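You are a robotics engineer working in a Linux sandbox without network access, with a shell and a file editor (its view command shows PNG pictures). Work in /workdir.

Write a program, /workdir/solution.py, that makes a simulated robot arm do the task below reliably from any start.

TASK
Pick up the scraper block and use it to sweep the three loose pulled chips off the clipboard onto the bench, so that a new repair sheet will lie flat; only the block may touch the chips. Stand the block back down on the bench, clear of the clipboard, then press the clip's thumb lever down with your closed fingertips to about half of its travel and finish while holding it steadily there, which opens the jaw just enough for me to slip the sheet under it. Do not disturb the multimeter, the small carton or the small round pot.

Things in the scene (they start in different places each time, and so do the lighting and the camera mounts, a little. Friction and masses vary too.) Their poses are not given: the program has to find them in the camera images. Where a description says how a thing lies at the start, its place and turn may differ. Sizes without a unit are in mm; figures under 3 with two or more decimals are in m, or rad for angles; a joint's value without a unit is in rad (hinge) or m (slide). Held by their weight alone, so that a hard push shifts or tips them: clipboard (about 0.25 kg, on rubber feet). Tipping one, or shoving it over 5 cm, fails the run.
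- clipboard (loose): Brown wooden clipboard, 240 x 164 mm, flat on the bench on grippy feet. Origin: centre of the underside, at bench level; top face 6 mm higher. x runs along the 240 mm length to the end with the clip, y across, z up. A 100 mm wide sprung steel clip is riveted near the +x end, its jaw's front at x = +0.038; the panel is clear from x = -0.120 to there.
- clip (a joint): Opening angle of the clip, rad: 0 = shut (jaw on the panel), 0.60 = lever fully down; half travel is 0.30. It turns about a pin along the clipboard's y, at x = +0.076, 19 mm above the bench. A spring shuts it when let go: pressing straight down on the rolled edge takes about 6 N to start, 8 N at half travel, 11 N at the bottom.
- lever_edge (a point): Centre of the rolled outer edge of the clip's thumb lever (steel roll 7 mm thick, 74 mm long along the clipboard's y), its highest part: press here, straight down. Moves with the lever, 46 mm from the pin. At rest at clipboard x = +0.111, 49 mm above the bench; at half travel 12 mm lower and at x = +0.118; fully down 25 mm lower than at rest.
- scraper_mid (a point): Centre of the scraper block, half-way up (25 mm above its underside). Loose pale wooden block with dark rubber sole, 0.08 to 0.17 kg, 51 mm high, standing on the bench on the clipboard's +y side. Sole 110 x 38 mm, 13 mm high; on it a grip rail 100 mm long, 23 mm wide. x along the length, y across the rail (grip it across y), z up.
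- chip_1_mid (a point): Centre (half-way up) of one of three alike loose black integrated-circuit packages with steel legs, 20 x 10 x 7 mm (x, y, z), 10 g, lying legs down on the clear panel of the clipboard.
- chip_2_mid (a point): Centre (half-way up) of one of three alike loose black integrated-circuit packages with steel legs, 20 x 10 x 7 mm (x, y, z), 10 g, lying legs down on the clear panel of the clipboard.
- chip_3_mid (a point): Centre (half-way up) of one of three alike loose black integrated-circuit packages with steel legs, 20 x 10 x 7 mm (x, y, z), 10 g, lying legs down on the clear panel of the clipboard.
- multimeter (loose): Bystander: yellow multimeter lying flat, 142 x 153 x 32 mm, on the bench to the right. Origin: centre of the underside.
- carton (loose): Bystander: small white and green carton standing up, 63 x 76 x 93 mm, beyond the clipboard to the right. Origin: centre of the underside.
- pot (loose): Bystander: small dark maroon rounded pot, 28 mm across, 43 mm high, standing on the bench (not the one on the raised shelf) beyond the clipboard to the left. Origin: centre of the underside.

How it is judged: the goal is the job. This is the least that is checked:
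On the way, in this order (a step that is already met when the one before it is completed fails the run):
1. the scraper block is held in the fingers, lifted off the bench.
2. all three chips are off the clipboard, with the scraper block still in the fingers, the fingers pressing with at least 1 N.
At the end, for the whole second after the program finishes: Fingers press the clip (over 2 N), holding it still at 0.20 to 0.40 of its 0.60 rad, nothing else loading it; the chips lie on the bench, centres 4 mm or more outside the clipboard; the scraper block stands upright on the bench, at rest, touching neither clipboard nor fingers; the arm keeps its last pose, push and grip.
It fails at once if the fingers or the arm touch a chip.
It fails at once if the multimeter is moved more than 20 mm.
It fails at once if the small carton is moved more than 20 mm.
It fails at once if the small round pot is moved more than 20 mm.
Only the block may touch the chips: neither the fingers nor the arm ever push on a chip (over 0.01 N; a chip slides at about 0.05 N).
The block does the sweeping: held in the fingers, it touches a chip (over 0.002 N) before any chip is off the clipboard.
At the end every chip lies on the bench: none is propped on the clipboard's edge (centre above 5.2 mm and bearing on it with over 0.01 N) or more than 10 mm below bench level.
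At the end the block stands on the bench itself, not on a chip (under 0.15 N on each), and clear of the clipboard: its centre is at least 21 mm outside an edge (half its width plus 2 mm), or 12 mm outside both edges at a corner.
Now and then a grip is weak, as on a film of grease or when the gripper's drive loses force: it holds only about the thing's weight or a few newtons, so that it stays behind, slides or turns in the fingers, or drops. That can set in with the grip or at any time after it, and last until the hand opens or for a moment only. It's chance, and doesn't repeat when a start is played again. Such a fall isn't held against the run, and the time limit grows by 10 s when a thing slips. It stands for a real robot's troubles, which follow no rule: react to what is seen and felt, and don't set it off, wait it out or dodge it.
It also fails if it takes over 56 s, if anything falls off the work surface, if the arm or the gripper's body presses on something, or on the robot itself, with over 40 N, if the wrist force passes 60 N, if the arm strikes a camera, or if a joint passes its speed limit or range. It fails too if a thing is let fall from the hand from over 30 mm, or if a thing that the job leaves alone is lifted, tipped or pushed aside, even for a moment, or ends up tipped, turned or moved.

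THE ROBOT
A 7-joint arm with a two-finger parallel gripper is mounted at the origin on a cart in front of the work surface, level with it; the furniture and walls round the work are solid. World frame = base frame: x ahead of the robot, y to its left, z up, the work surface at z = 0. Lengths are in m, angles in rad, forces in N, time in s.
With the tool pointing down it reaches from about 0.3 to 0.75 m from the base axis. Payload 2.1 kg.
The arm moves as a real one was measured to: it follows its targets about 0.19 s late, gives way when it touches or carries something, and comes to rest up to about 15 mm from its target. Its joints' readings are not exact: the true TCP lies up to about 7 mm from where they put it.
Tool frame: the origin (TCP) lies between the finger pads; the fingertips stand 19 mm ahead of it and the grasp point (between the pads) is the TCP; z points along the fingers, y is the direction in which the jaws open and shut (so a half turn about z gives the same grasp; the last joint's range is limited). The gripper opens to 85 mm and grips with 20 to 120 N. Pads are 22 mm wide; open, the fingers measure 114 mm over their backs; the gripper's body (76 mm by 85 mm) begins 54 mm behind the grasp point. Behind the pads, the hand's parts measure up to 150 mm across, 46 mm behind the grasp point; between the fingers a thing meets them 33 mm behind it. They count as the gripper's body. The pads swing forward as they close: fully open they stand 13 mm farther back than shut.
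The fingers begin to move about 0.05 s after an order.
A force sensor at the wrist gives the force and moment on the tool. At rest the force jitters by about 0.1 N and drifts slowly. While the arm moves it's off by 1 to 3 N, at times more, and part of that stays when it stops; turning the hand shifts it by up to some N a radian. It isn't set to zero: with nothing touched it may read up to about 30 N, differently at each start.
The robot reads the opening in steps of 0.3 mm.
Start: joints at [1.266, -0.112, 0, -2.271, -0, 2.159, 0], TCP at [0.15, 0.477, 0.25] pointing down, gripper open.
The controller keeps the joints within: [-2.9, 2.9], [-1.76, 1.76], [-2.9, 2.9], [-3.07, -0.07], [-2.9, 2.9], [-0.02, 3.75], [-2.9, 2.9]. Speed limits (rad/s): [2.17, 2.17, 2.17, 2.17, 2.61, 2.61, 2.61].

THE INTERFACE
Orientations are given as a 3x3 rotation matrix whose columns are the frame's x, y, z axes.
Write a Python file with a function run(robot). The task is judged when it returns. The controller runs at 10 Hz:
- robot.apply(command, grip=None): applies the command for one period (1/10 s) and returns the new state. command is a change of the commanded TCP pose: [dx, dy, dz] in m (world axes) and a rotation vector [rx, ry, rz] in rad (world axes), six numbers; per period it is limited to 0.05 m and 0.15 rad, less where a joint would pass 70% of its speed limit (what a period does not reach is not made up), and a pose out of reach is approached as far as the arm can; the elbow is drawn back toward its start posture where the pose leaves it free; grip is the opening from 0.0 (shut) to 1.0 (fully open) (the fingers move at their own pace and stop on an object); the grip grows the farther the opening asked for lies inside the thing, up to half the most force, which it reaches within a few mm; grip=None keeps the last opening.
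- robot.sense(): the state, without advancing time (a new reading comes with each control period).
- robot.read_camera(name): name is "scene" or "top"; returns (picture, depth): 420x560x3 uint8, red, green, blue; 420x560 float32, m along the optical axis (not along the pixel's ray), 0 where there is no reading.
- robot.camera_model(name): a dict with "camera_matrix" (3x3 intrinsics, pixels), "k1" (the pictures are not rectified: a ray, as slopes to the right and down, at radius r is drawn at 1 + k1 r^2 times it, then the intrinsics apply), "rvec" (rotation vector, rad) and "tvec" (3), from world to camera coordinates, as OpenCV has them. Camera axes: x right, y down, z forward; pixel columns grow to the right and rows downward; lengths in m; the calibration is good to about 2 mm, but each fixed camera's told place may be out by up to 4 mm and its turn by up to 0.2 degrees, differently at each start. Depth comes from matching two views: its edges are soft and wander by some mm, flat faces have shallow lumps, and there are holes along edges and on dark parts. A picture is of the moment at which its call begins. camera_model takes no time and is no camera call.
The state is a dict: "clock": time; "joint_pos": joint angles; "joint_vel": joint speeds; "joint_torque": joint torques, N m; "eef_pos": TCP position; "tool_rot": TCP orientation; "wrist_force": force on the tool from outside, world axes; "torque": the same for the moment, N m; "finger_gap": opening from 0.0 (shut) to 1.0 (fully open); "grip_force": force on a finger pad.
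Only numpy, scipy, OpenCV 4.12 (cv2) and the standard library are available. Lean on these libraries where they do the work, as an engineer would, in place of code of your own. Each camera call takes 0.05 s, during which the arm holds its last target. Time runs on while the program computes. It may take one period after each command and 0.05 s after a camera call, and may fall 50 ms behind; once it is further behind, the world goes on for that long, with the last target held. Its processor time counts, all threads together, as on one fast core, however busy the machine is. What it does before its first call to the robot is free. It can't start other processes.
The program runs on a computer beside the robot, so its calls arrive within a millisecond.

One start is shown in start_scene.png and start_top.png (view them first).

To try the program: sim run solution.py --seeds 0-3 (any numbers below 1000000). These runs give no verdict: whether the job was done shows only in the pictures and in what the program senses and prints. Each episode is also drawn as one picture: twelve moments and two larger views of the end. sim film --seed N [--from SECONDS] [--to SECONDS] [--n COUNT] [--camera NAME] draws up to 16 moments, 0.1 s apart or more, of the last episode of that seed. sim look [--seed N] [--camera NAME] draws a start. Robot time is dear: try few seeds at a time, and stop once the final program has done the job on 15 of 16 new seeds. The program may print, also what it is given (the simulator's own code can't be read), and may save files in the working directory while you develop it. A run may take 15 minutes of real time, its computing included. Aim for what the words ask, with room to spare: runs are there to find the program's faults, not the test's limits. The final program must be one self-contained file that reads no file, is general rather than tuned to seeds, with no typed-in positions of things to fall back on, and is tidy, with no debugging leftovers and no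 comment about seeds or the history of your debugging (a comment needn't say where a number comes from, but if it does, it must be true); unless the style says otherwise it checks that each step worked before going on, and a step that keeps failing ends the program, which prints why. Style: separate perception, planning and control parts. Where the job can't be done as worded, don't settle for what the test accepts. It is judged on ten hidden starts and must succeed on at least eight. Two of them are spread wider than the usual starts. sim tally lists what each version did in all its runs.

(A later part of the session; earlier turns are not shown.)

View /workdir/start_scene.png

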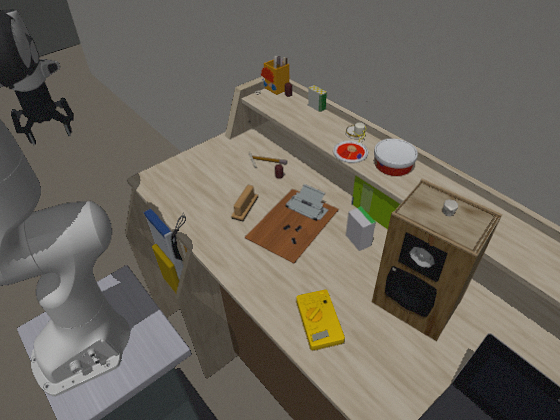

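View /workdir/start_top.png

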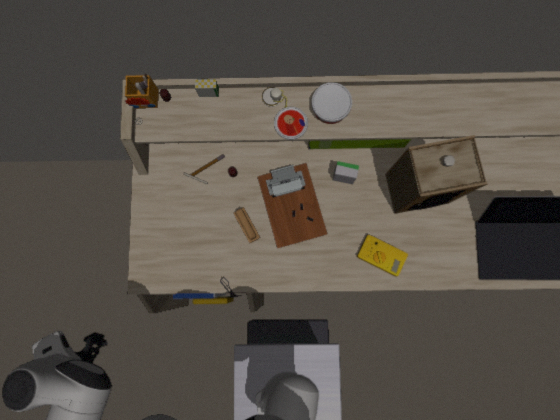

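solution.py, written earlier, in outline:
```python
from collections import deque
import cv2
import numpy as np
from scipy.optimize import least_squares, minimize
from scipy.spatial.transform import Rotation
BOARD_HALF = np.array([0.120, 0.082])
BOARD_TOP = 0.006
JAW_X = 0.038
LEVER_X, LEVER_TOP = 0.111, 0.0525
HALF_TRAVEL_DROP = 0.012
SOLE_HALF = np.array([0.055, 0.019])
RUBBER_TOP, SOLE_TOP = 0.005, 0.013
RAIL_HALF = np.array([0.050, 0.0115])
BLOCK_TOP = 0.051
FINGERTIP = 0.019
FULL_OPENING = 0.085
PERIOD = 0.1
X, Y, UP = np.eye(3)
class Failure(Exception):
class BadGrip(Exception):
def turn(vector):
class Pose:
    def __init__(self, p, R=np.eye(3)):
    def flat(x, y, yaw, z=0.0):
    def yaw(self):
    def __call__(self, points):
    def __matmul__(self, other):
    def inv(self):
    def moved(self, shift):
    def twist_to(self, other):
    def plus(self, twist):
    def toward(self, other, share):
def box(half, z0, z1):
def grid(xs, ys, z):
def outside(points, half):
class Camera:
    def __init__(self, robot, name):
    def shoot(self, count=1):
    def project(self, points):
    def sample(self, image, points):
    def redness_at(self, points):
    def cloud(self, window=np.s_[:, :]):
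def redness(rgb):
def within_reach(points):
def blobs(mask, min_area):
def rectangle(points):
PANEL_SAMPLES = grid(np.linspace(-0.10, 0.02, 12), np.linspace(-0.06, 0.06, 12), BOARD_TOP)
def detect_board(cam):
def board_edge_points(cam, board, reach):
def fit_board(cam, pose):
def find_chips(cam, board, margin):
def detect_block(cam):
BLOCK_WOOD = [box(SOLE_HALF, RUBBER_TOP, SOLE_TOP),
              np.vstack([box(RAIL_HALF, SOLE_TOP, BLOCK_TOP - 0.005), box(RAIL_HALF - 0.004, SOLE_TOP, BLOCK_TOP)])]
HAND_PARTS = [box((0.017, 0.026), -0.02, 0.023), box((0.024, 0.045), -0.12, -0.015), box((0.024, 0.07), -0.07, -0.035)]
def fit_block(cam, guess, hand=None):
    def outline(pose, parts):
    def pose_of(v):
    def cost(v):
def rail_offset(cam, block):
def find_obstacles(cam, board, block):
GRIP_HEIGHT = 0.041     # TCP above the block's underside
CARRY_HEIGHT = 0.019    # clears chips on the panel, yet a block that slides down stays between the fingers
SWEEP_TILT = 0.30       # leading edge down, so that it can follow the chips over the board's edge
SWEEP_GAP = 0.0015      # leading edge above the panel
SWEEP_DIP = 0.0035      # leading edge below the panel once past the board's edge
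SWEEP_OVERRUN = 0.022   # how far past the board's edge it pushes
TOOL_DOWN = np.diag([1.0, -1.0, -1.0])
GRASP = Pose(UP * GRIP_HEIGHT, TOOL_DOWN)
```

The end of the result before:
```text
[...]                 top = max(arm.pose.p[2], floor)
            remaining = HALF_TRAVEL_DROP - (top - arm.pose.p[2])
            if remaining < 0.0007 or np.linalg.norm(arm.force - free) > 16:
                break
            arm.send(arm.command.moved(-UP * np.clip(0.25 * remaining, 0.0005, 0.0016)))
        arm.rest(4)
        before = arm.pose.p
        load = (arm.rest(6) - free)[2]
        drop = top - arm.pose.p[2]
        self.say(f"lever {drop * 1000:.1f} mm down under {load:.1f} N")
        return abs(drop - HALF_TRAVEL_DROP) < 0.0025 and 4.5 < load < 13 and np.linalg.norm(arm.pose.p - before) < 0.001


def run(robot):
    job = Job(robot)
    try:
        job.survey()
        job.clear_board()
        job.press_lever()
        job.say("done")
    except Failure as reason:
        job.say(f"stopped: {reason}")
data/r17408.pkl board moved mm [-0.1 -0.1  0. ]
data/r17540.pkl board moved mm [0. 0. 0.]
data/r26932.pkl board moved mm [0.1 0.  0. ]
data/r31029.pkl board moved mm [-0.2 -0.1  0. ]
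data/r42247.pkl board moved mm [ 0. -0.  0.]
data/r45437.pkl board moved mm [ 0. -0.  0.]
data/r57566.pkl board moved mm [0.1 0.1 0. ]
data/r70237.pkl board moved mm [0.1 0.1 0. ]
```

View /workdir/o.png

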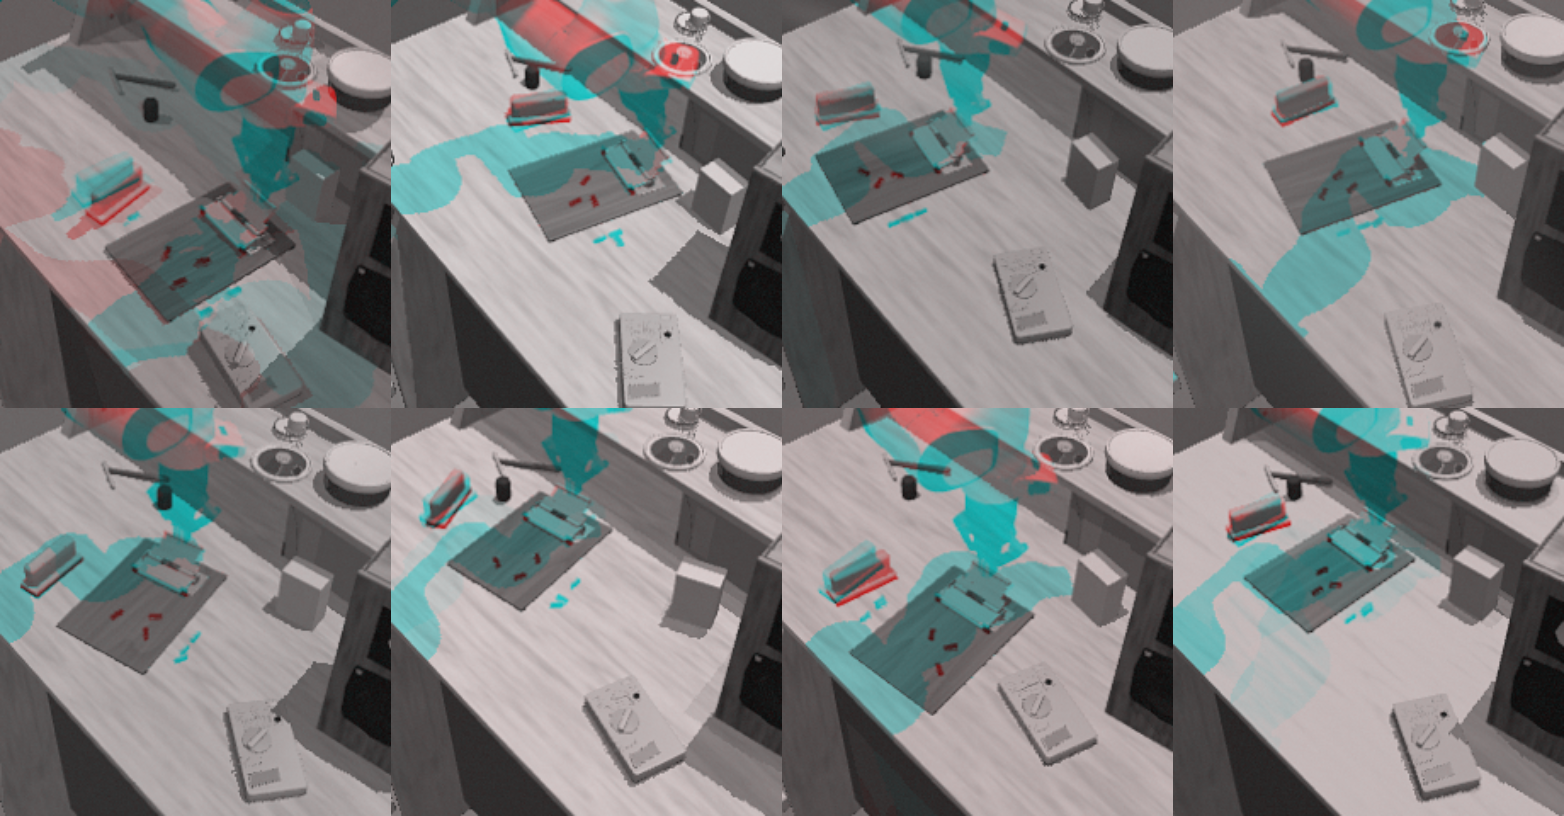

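```bash
cd /workdir; sim run solution.py --seeds 1000-1007 | tee f1.txt | grep -v -e drawn -e printed
cat > ends.py <<'E'
import sys,re,cv2,numpy as np
fs=re.findall(r'picture: (\S+)',open(sys.argv[1]).read());ims=[]
for f in fs:
    im=cv2.imread(f);a=cv2.resize(im[825:1045,770:1060],None,fx=1.7,fy=1.7,interpolation=cv2.INTER_CUBIC);b=cv2.resize(im[75:185,85:230],(a.shape[1],a.shape[0]),interpolation=cv2.INTER_CUBIC)
    g=(255*(a/255)**.8).astype(np.uint8);cv2.putText(g,f.split('_')[-1][:-4],(5,20),0,.7,(0,0,255),2);ims.append(g)
ims+=[ims[0]*0]*(-len(ims)%3);cv2.imwrite('o.png',np.vstack([np.hstack(ims[i:i+3]) for i in range(0,len(ims),3)]))
E
python3 ends.py f1.txt
```

View /workdir/o.png

```text
seed 1000: ran (30.91 s, 0.06 s of it while the program computed)
  peaks (forces smoothed over 0.04 s; joint_speed as a share of its limit): {'wrist_N': 8.41, 'joint_speed': 0.32}
      0.0 s  clipboard, block and chips found; sweeping to the right
      6.5 s  block lifted
     19.4 s  the clipboard is clear
     22.5 s  block put down
     29.6 s  lever 12.1 mm down under 8.2 N
     29.6 s  done
seed 1001: ran (30.14 s, 0.09 s of it while the program computed)
  peaks (forces smoothed over 0.04 s; joint_speed as a share of its limit): {'wrist_N': 9.26, 'joint_speed': 0.34}
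      0.0 s  clipboard, block and chips found; sweeping to the right
      5.9 s  block lifted
     18.3 s  the clipboard is clear
     21.4 s  block put down
     28.8 s  lever 12.2 mm down under 9.1 N
     28.8 s  done
seed 1002: ran (30.87 s, 0.07 s of it while the program computed)
  peaks (forces smoothed over 0.04 s; joint_speed as a share of its limit): {'wrist_N': 9.28, 'joint_speed': 0.34}
      0.0 s  clipboard, block and chips found; sweeping to the right
      6.1 s  block lifted
     19.1 s  the clipboard is clear
     22.3 s  block put down
     29.6 s  lever 12.1 mm down under 9.4 N
     29.6 s  done
seed 1003: ran (30.97 s, 0.07 s of it while the program computed)
  peaks (forces smoothed over 0.04 s; joint_speed as a share of its limit): {'wrist_N': 9.22, 'joint_speed': 0.4}
      0.0 s  clipboard, block and chips found; sweeping to the right
      5.9 s  block lifted
     19.3 s  the clipboard is clear
     22.4 s  block put down
     29.7 s  lever 11.9 mm down under 9.2 N
     29.7 s  done
seed 1004: ran (30.92 s, 0.07 s of it while the program computed)
  peaks (forces smoothed over 0.04 s; joint_speed as a share of its limit): {'wrist_N': 9.25, 'joint_speed': 0.39}
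      0.0 s  clipboard, block and chips found; sweeping to the right
      6.0 s  block lifted
     19.1 s  the clipboard is clear
     22.3 s  block put down
     29.6 s  lever 12.1 mm down under 9.0 N
     29.6 s  done
seed 1005: ran (31.35 s)
  peaks (forces smoothed over 0.04 s; joint_speed as a share of its limit): {'wrist_N': 9.26, 'joint_speed': 0.37}
      0.0 s  clipboard, block and chips found; sweeping to the right
      5.9 s  block lifted
     19.6 s  the clipboard is clear
     22.8 s  block put down
     30.1 s  lever 12.1 mm down under 8.9 N
     30.1 s  done
seed 1006: ran (30.5 s)
  peaks (forces smoothed over 0.04 s; joint_speed as a share of its limit): {'wrist_N': 9.28, 'joint_speed': 0.44}
      0.0 s  clipboard, block and chips found; sweeping to the right
      5.9 s  block lifted
     18.8 s  the clipboard is clear
     22.0 s  block put down
     29.2 s  lever 12.2 mm down under 8.8 N
     29.2 s  done
seed 1007: ran (30.9 s, 0.1 s of it while the program computed)
  peaks (forces smoothed over 0.04 s; joint_speed as a share of its limit): {'wrist_N': 9.35, 'joint_speed': 0.43}
      0.0 s  clipboard, block and chips found; sweeping to the right
      6.0 s  block lifted
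     19.1 s  the clipboard is clear
     22.3 s  block put down
     29.6 s  lever 12.1 mm down under 8.9 N
     29.6 s  done
8 run
```

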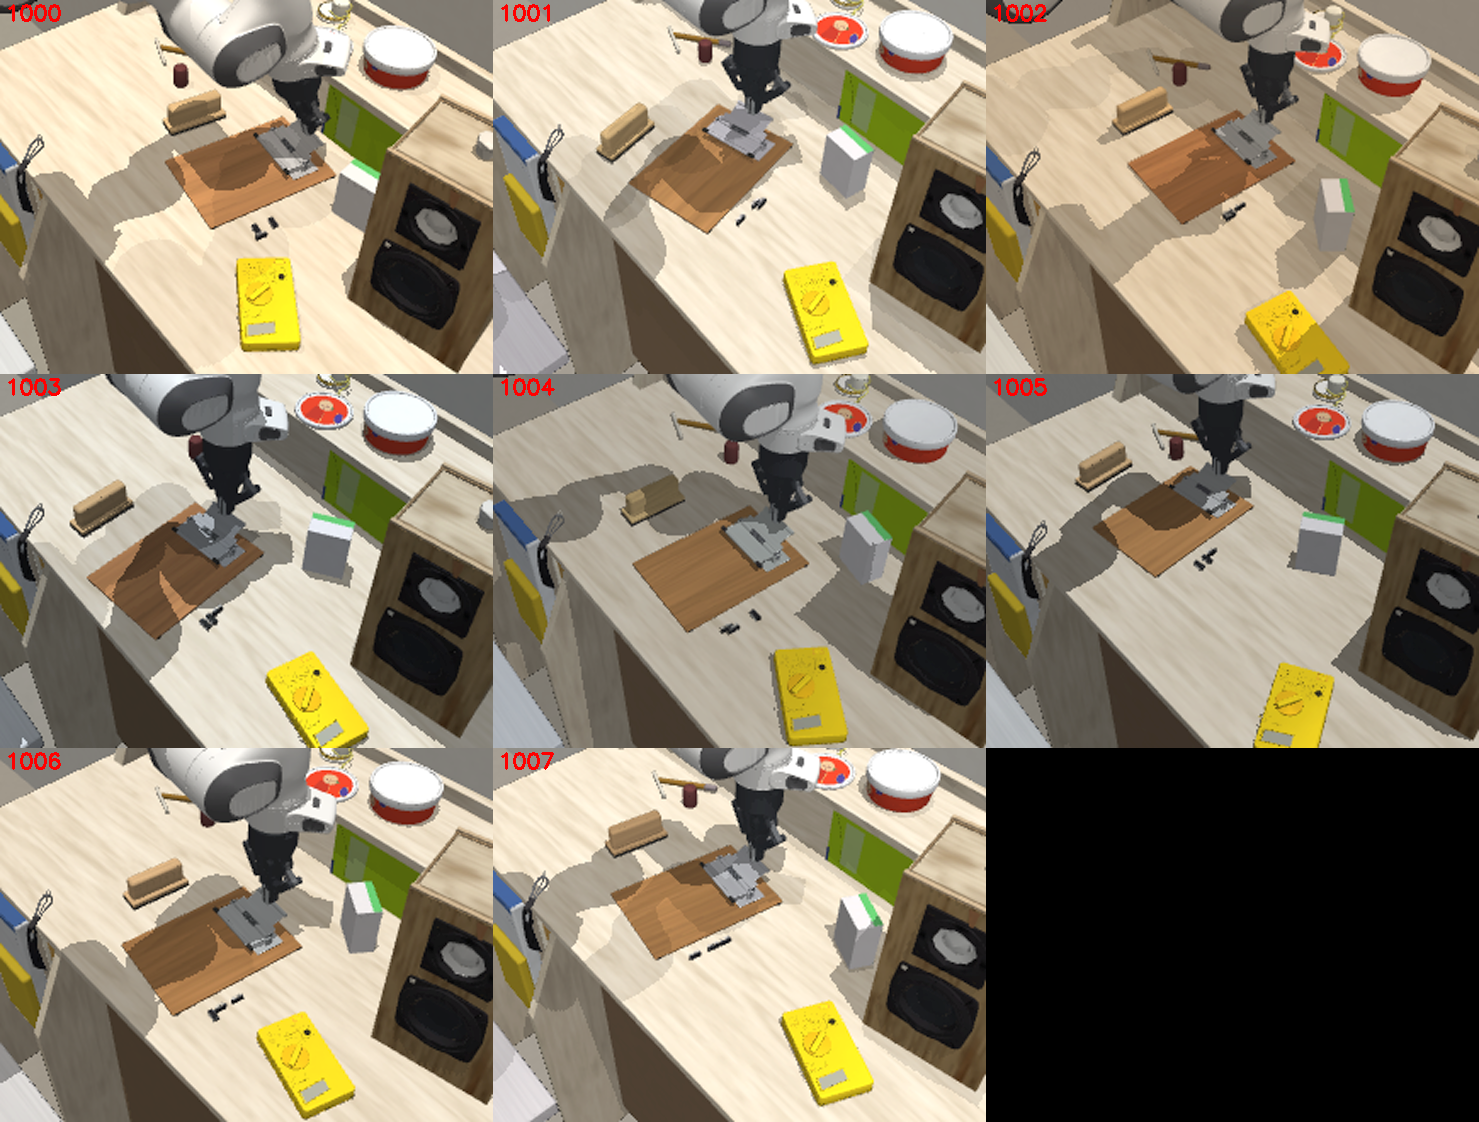

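```bash
cd /workdir; sim run solution.py --seeds 1008-1015 | tee f2.txt | grep -v -e drawn -e printed; python3 ends.py f2.txt; sim tally
```

View /workdir/o.png

```text
seed 1008: ran (30.5 s)
  peaks (forces smoothed over 0.04 s; joint_speed as a share of its limit): {'wrist_N': 9.32, 'joint_speed': 0.32}
      0.0 s  clipboard, block and chips found; sweeping to the right
      5.8 s  block lifted
     18.7 s  the clipboard is clear
     21.9 s  block put down
     29.2 s  lever 12.1 mm down under 9.2 N
     29.2 s  done
seed 1009: ran (31.06 s, 0.06 s of it while the program computed)
  peaks (forces smoothed over 0.04 s; joint_speed as a share of its limit): {'wrist_N': 9.37, 'joint_speed': 0.38}
      0.0 s  clipboard, block and chips found; sweeping to the right
      6.1 s  block lifted
     19.3 s  the clipboard is clear
     22.5 s  block put down
     29.8 s  lever 12.1 mm down under 9.1 N
     29.8 s  done
seed 1010: ran (30.9 s)
  peaks (forces smoothed over 0.04 s; joint_speed as a share of its limit): {'wrist_N': 9.21, 'joint_speed': 0.3}
      0.0 s  clipboard, block and chips found; sweeping to the right
      5.9 s  block lifted
     19.1 s  the clipboard is clear
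     22.3 s  block put down
     29.6 s  lever 12.1 mm down under 8.8 N
     29.6 s  done
seed 1011: ran (30.46 s, 0.06 s of it while the program computed)
  peaks (forces smoothed over 0.04 s; joint_speed as a share of its limit): {'wrist_N': 9.45, 'joint_speed': 0.49}
      0.0 s  clipboard, block and chips found; sweeping to the right
      5.9 s  block lifted
     18.7 s  the clipboard is clear
     21.9 s  block put down
     29.2 s  lever 12.2 mm down under 9.3 N
     29.2 s  done
seed 1012: ran (30.48 s, 0.08 s of it while the program computed)
  peaks (forces smoothed over 0.04 s; joint_speed as a share of its limit): {'wrist_N': 9.19, 'joint_speed': 0.37}
      0.0 s  clipboard, block and chips found; sweeping to the right
      5.8 s  block lifted
     18.7 s  the clipboard is clear
     21.9 s  block put down
     29.2 s  lever 12.2 mm down under 8.7 N
     29.2 s  done
seed 1013: ran (30.45 s)
  peaks (forces smoothed over 0.04 s; joint_speed as a share of its limit): {'wrist_N': 9.37, 'joint_speed': 0.4}
      0.0 s  clipboard, block and chips found; sweeping to the right
      5.9 s  block lifted
     18.8 s  the clipboard is clear
     21.9 s  block put down
     29.1 s  lever 12.0 mm down under 9.2 N
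     29.1 s  done
seed 1014: ran (30.07 s, 0.07 s of it while the program computed)
  peaks (forces smoothed over 0.04 s; joint_speed as a share of its limit): {'wrist_N': 8.88, 'joint_speed': 0.28}
      0.0 s  clipboard, block and chips found; sweeping to the right
      6.0 s  block lifted
     18.6 s  the clipboard is clear
     21.7 s  block put down
     28.8 s  lever 12.2 mm down under 8.7 N
     28.8 s  done
seed 1015: ran (30.1 s)
  peaks (forces smoothed over 0.04 s; joint_speed as a share of its limit): {'wrist_N': 9.45, 'joint_speed': 0.4}
      0.0 s  clipboard, block and chips found; sweeping to the right
      6.0 s  block lifted
     18.3 s  the clipboard is clear
     21.5 s  block put down
     28.8 s  lever 12.0 mm down under 9.3 N
     28.8 s  done
8 run
version 1, grab.py: 8 runs, on seeds 0-7; peak wrist force 0 N, highest fall 0 mm, largest shift of a thing to be left alone 0 mm
version 2, ex1.py: 2 runs, on seeds 0-1; peak wrist force 11 N, highest fall 0 mm, largest shift of a thing to be left alone 0 mm
version 3, grab.py: 20 runs, on seeds 8-27; peak wrist force 0 N, highest fall 0 mm, largest shift of a thing to be left alone 0 mm
version 4, dev.py: 2 runs, on seeds 0-1; peak wrist force 9 N, highest fall 0 mm, largest shift of a thing to be left alone 0 mm
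version 5, ex2.py: 2 runs, on seeds 3,5; peak wrist force 2 N, highest fall 0 mm, largest shift of a thing to be left alone 0 mm
version 6, dev.py: 6 runs, on seeds 0-1,12,25; peak wrist force 9 N, highest fall 0 mm, largest shift of a thing to be left alone 0 mm
version 7, dev.py: 21 runs, on seeds 0-1,9,12,21,24-26; peak wrist force 9 N, highest fall 3 mm, largest shift of a thing to be left alone 0 mm
version 8, ex3.py: 6 runs, on seeds 0-1,12,14,23-24; peak wrist force 8 N, highest fall 8 mm, largest shift of a thing to be left alone 0 mm
version 9, solution.py as it stands: 16 runs, on seeds 1000-1015; peak wrist force 9 N, highest fall 0 mm, largest shift of a thing to be left alone 0 mm
```

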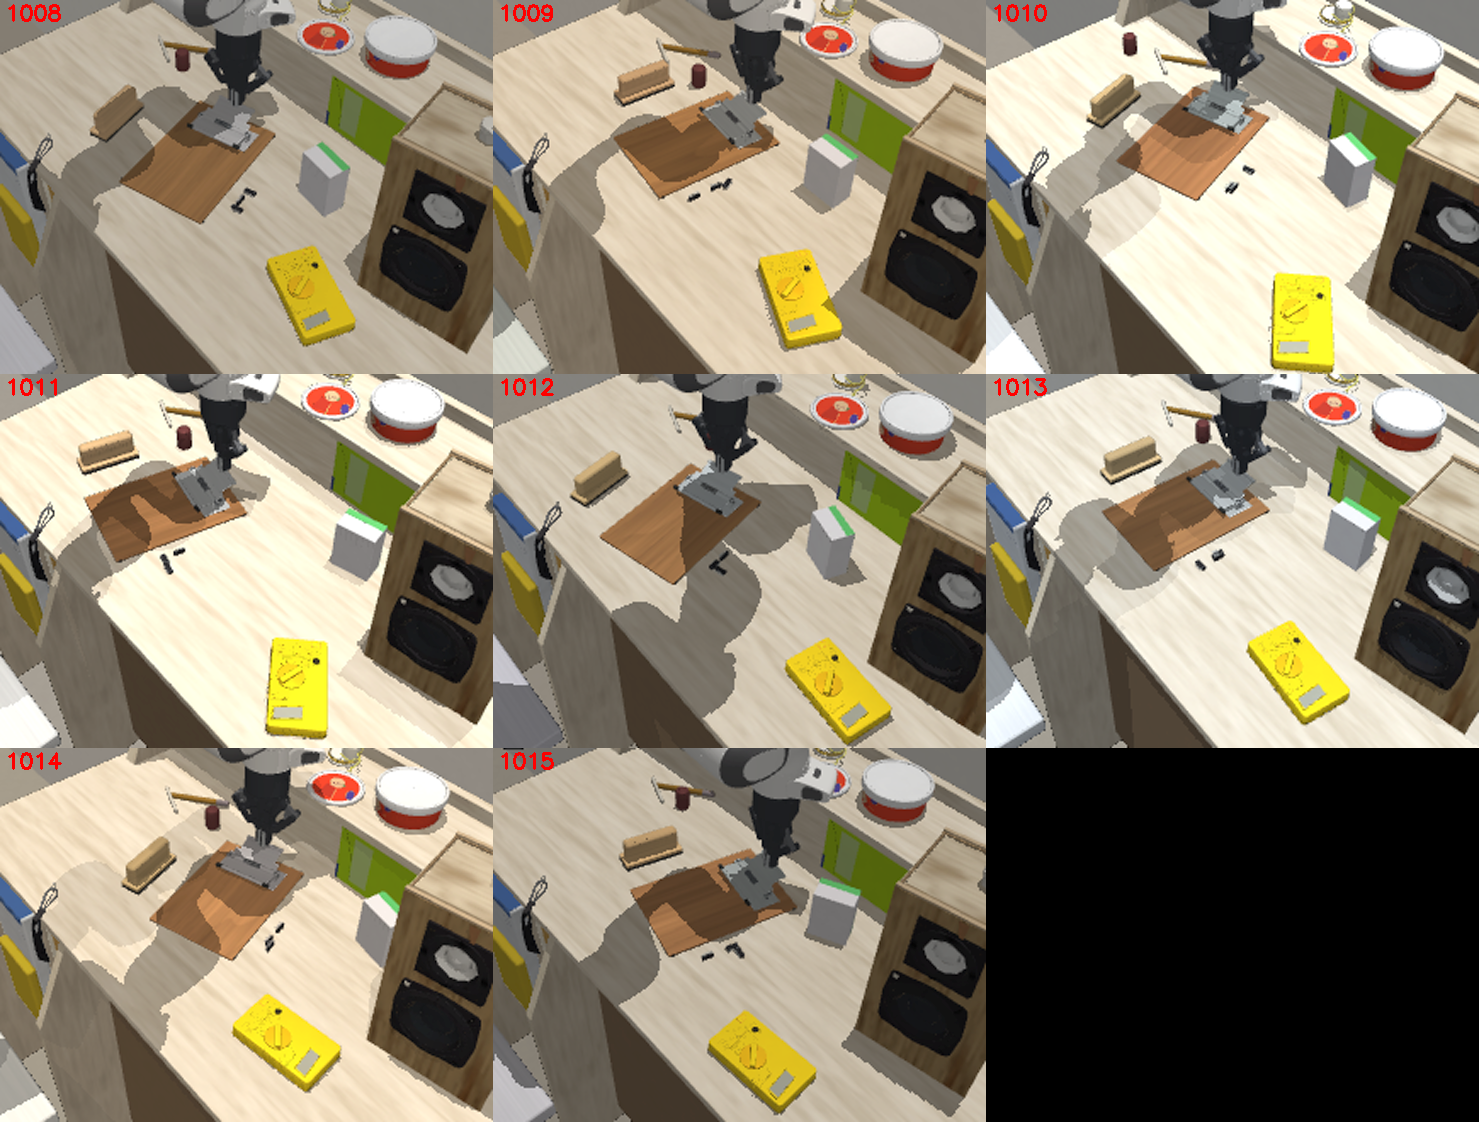

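```bash
cd /workdir; python3 - <<'E'
from solution import *
chip=lambda x,y:grid(x+np.linspace(-.01,.01,5),y+np.linspace(-.005,.005,3),.006).reshape(-1,3)
for chips,side in(([chip(-.04,-.085),chip(-.02,0)],1),([chip(-.04,-.085)],-1),([chip(-.04,0)],1)):
    s=plan_stroke(chips,side);print(s.side,round(s.x,3),round(s.start,3),round(s.run_up,3))
E
grep -n -i -e seed -e debug -e 'open(' -e pickle solution.py; mkdir -p dev; mv $(ls *.py | grep -v '^solution.py$') *.txt o*.png data dev/; rm -rf __pycache__; ls; wc -l solution.py
```

```text
-1 -0.04 -0.03 0.028
-1 -0.04 -0.03 0.028
1 -0.04 -0.102 0.015
dev
pics
solution.py
start_scene.png
start_top.png
838 solution.py
```

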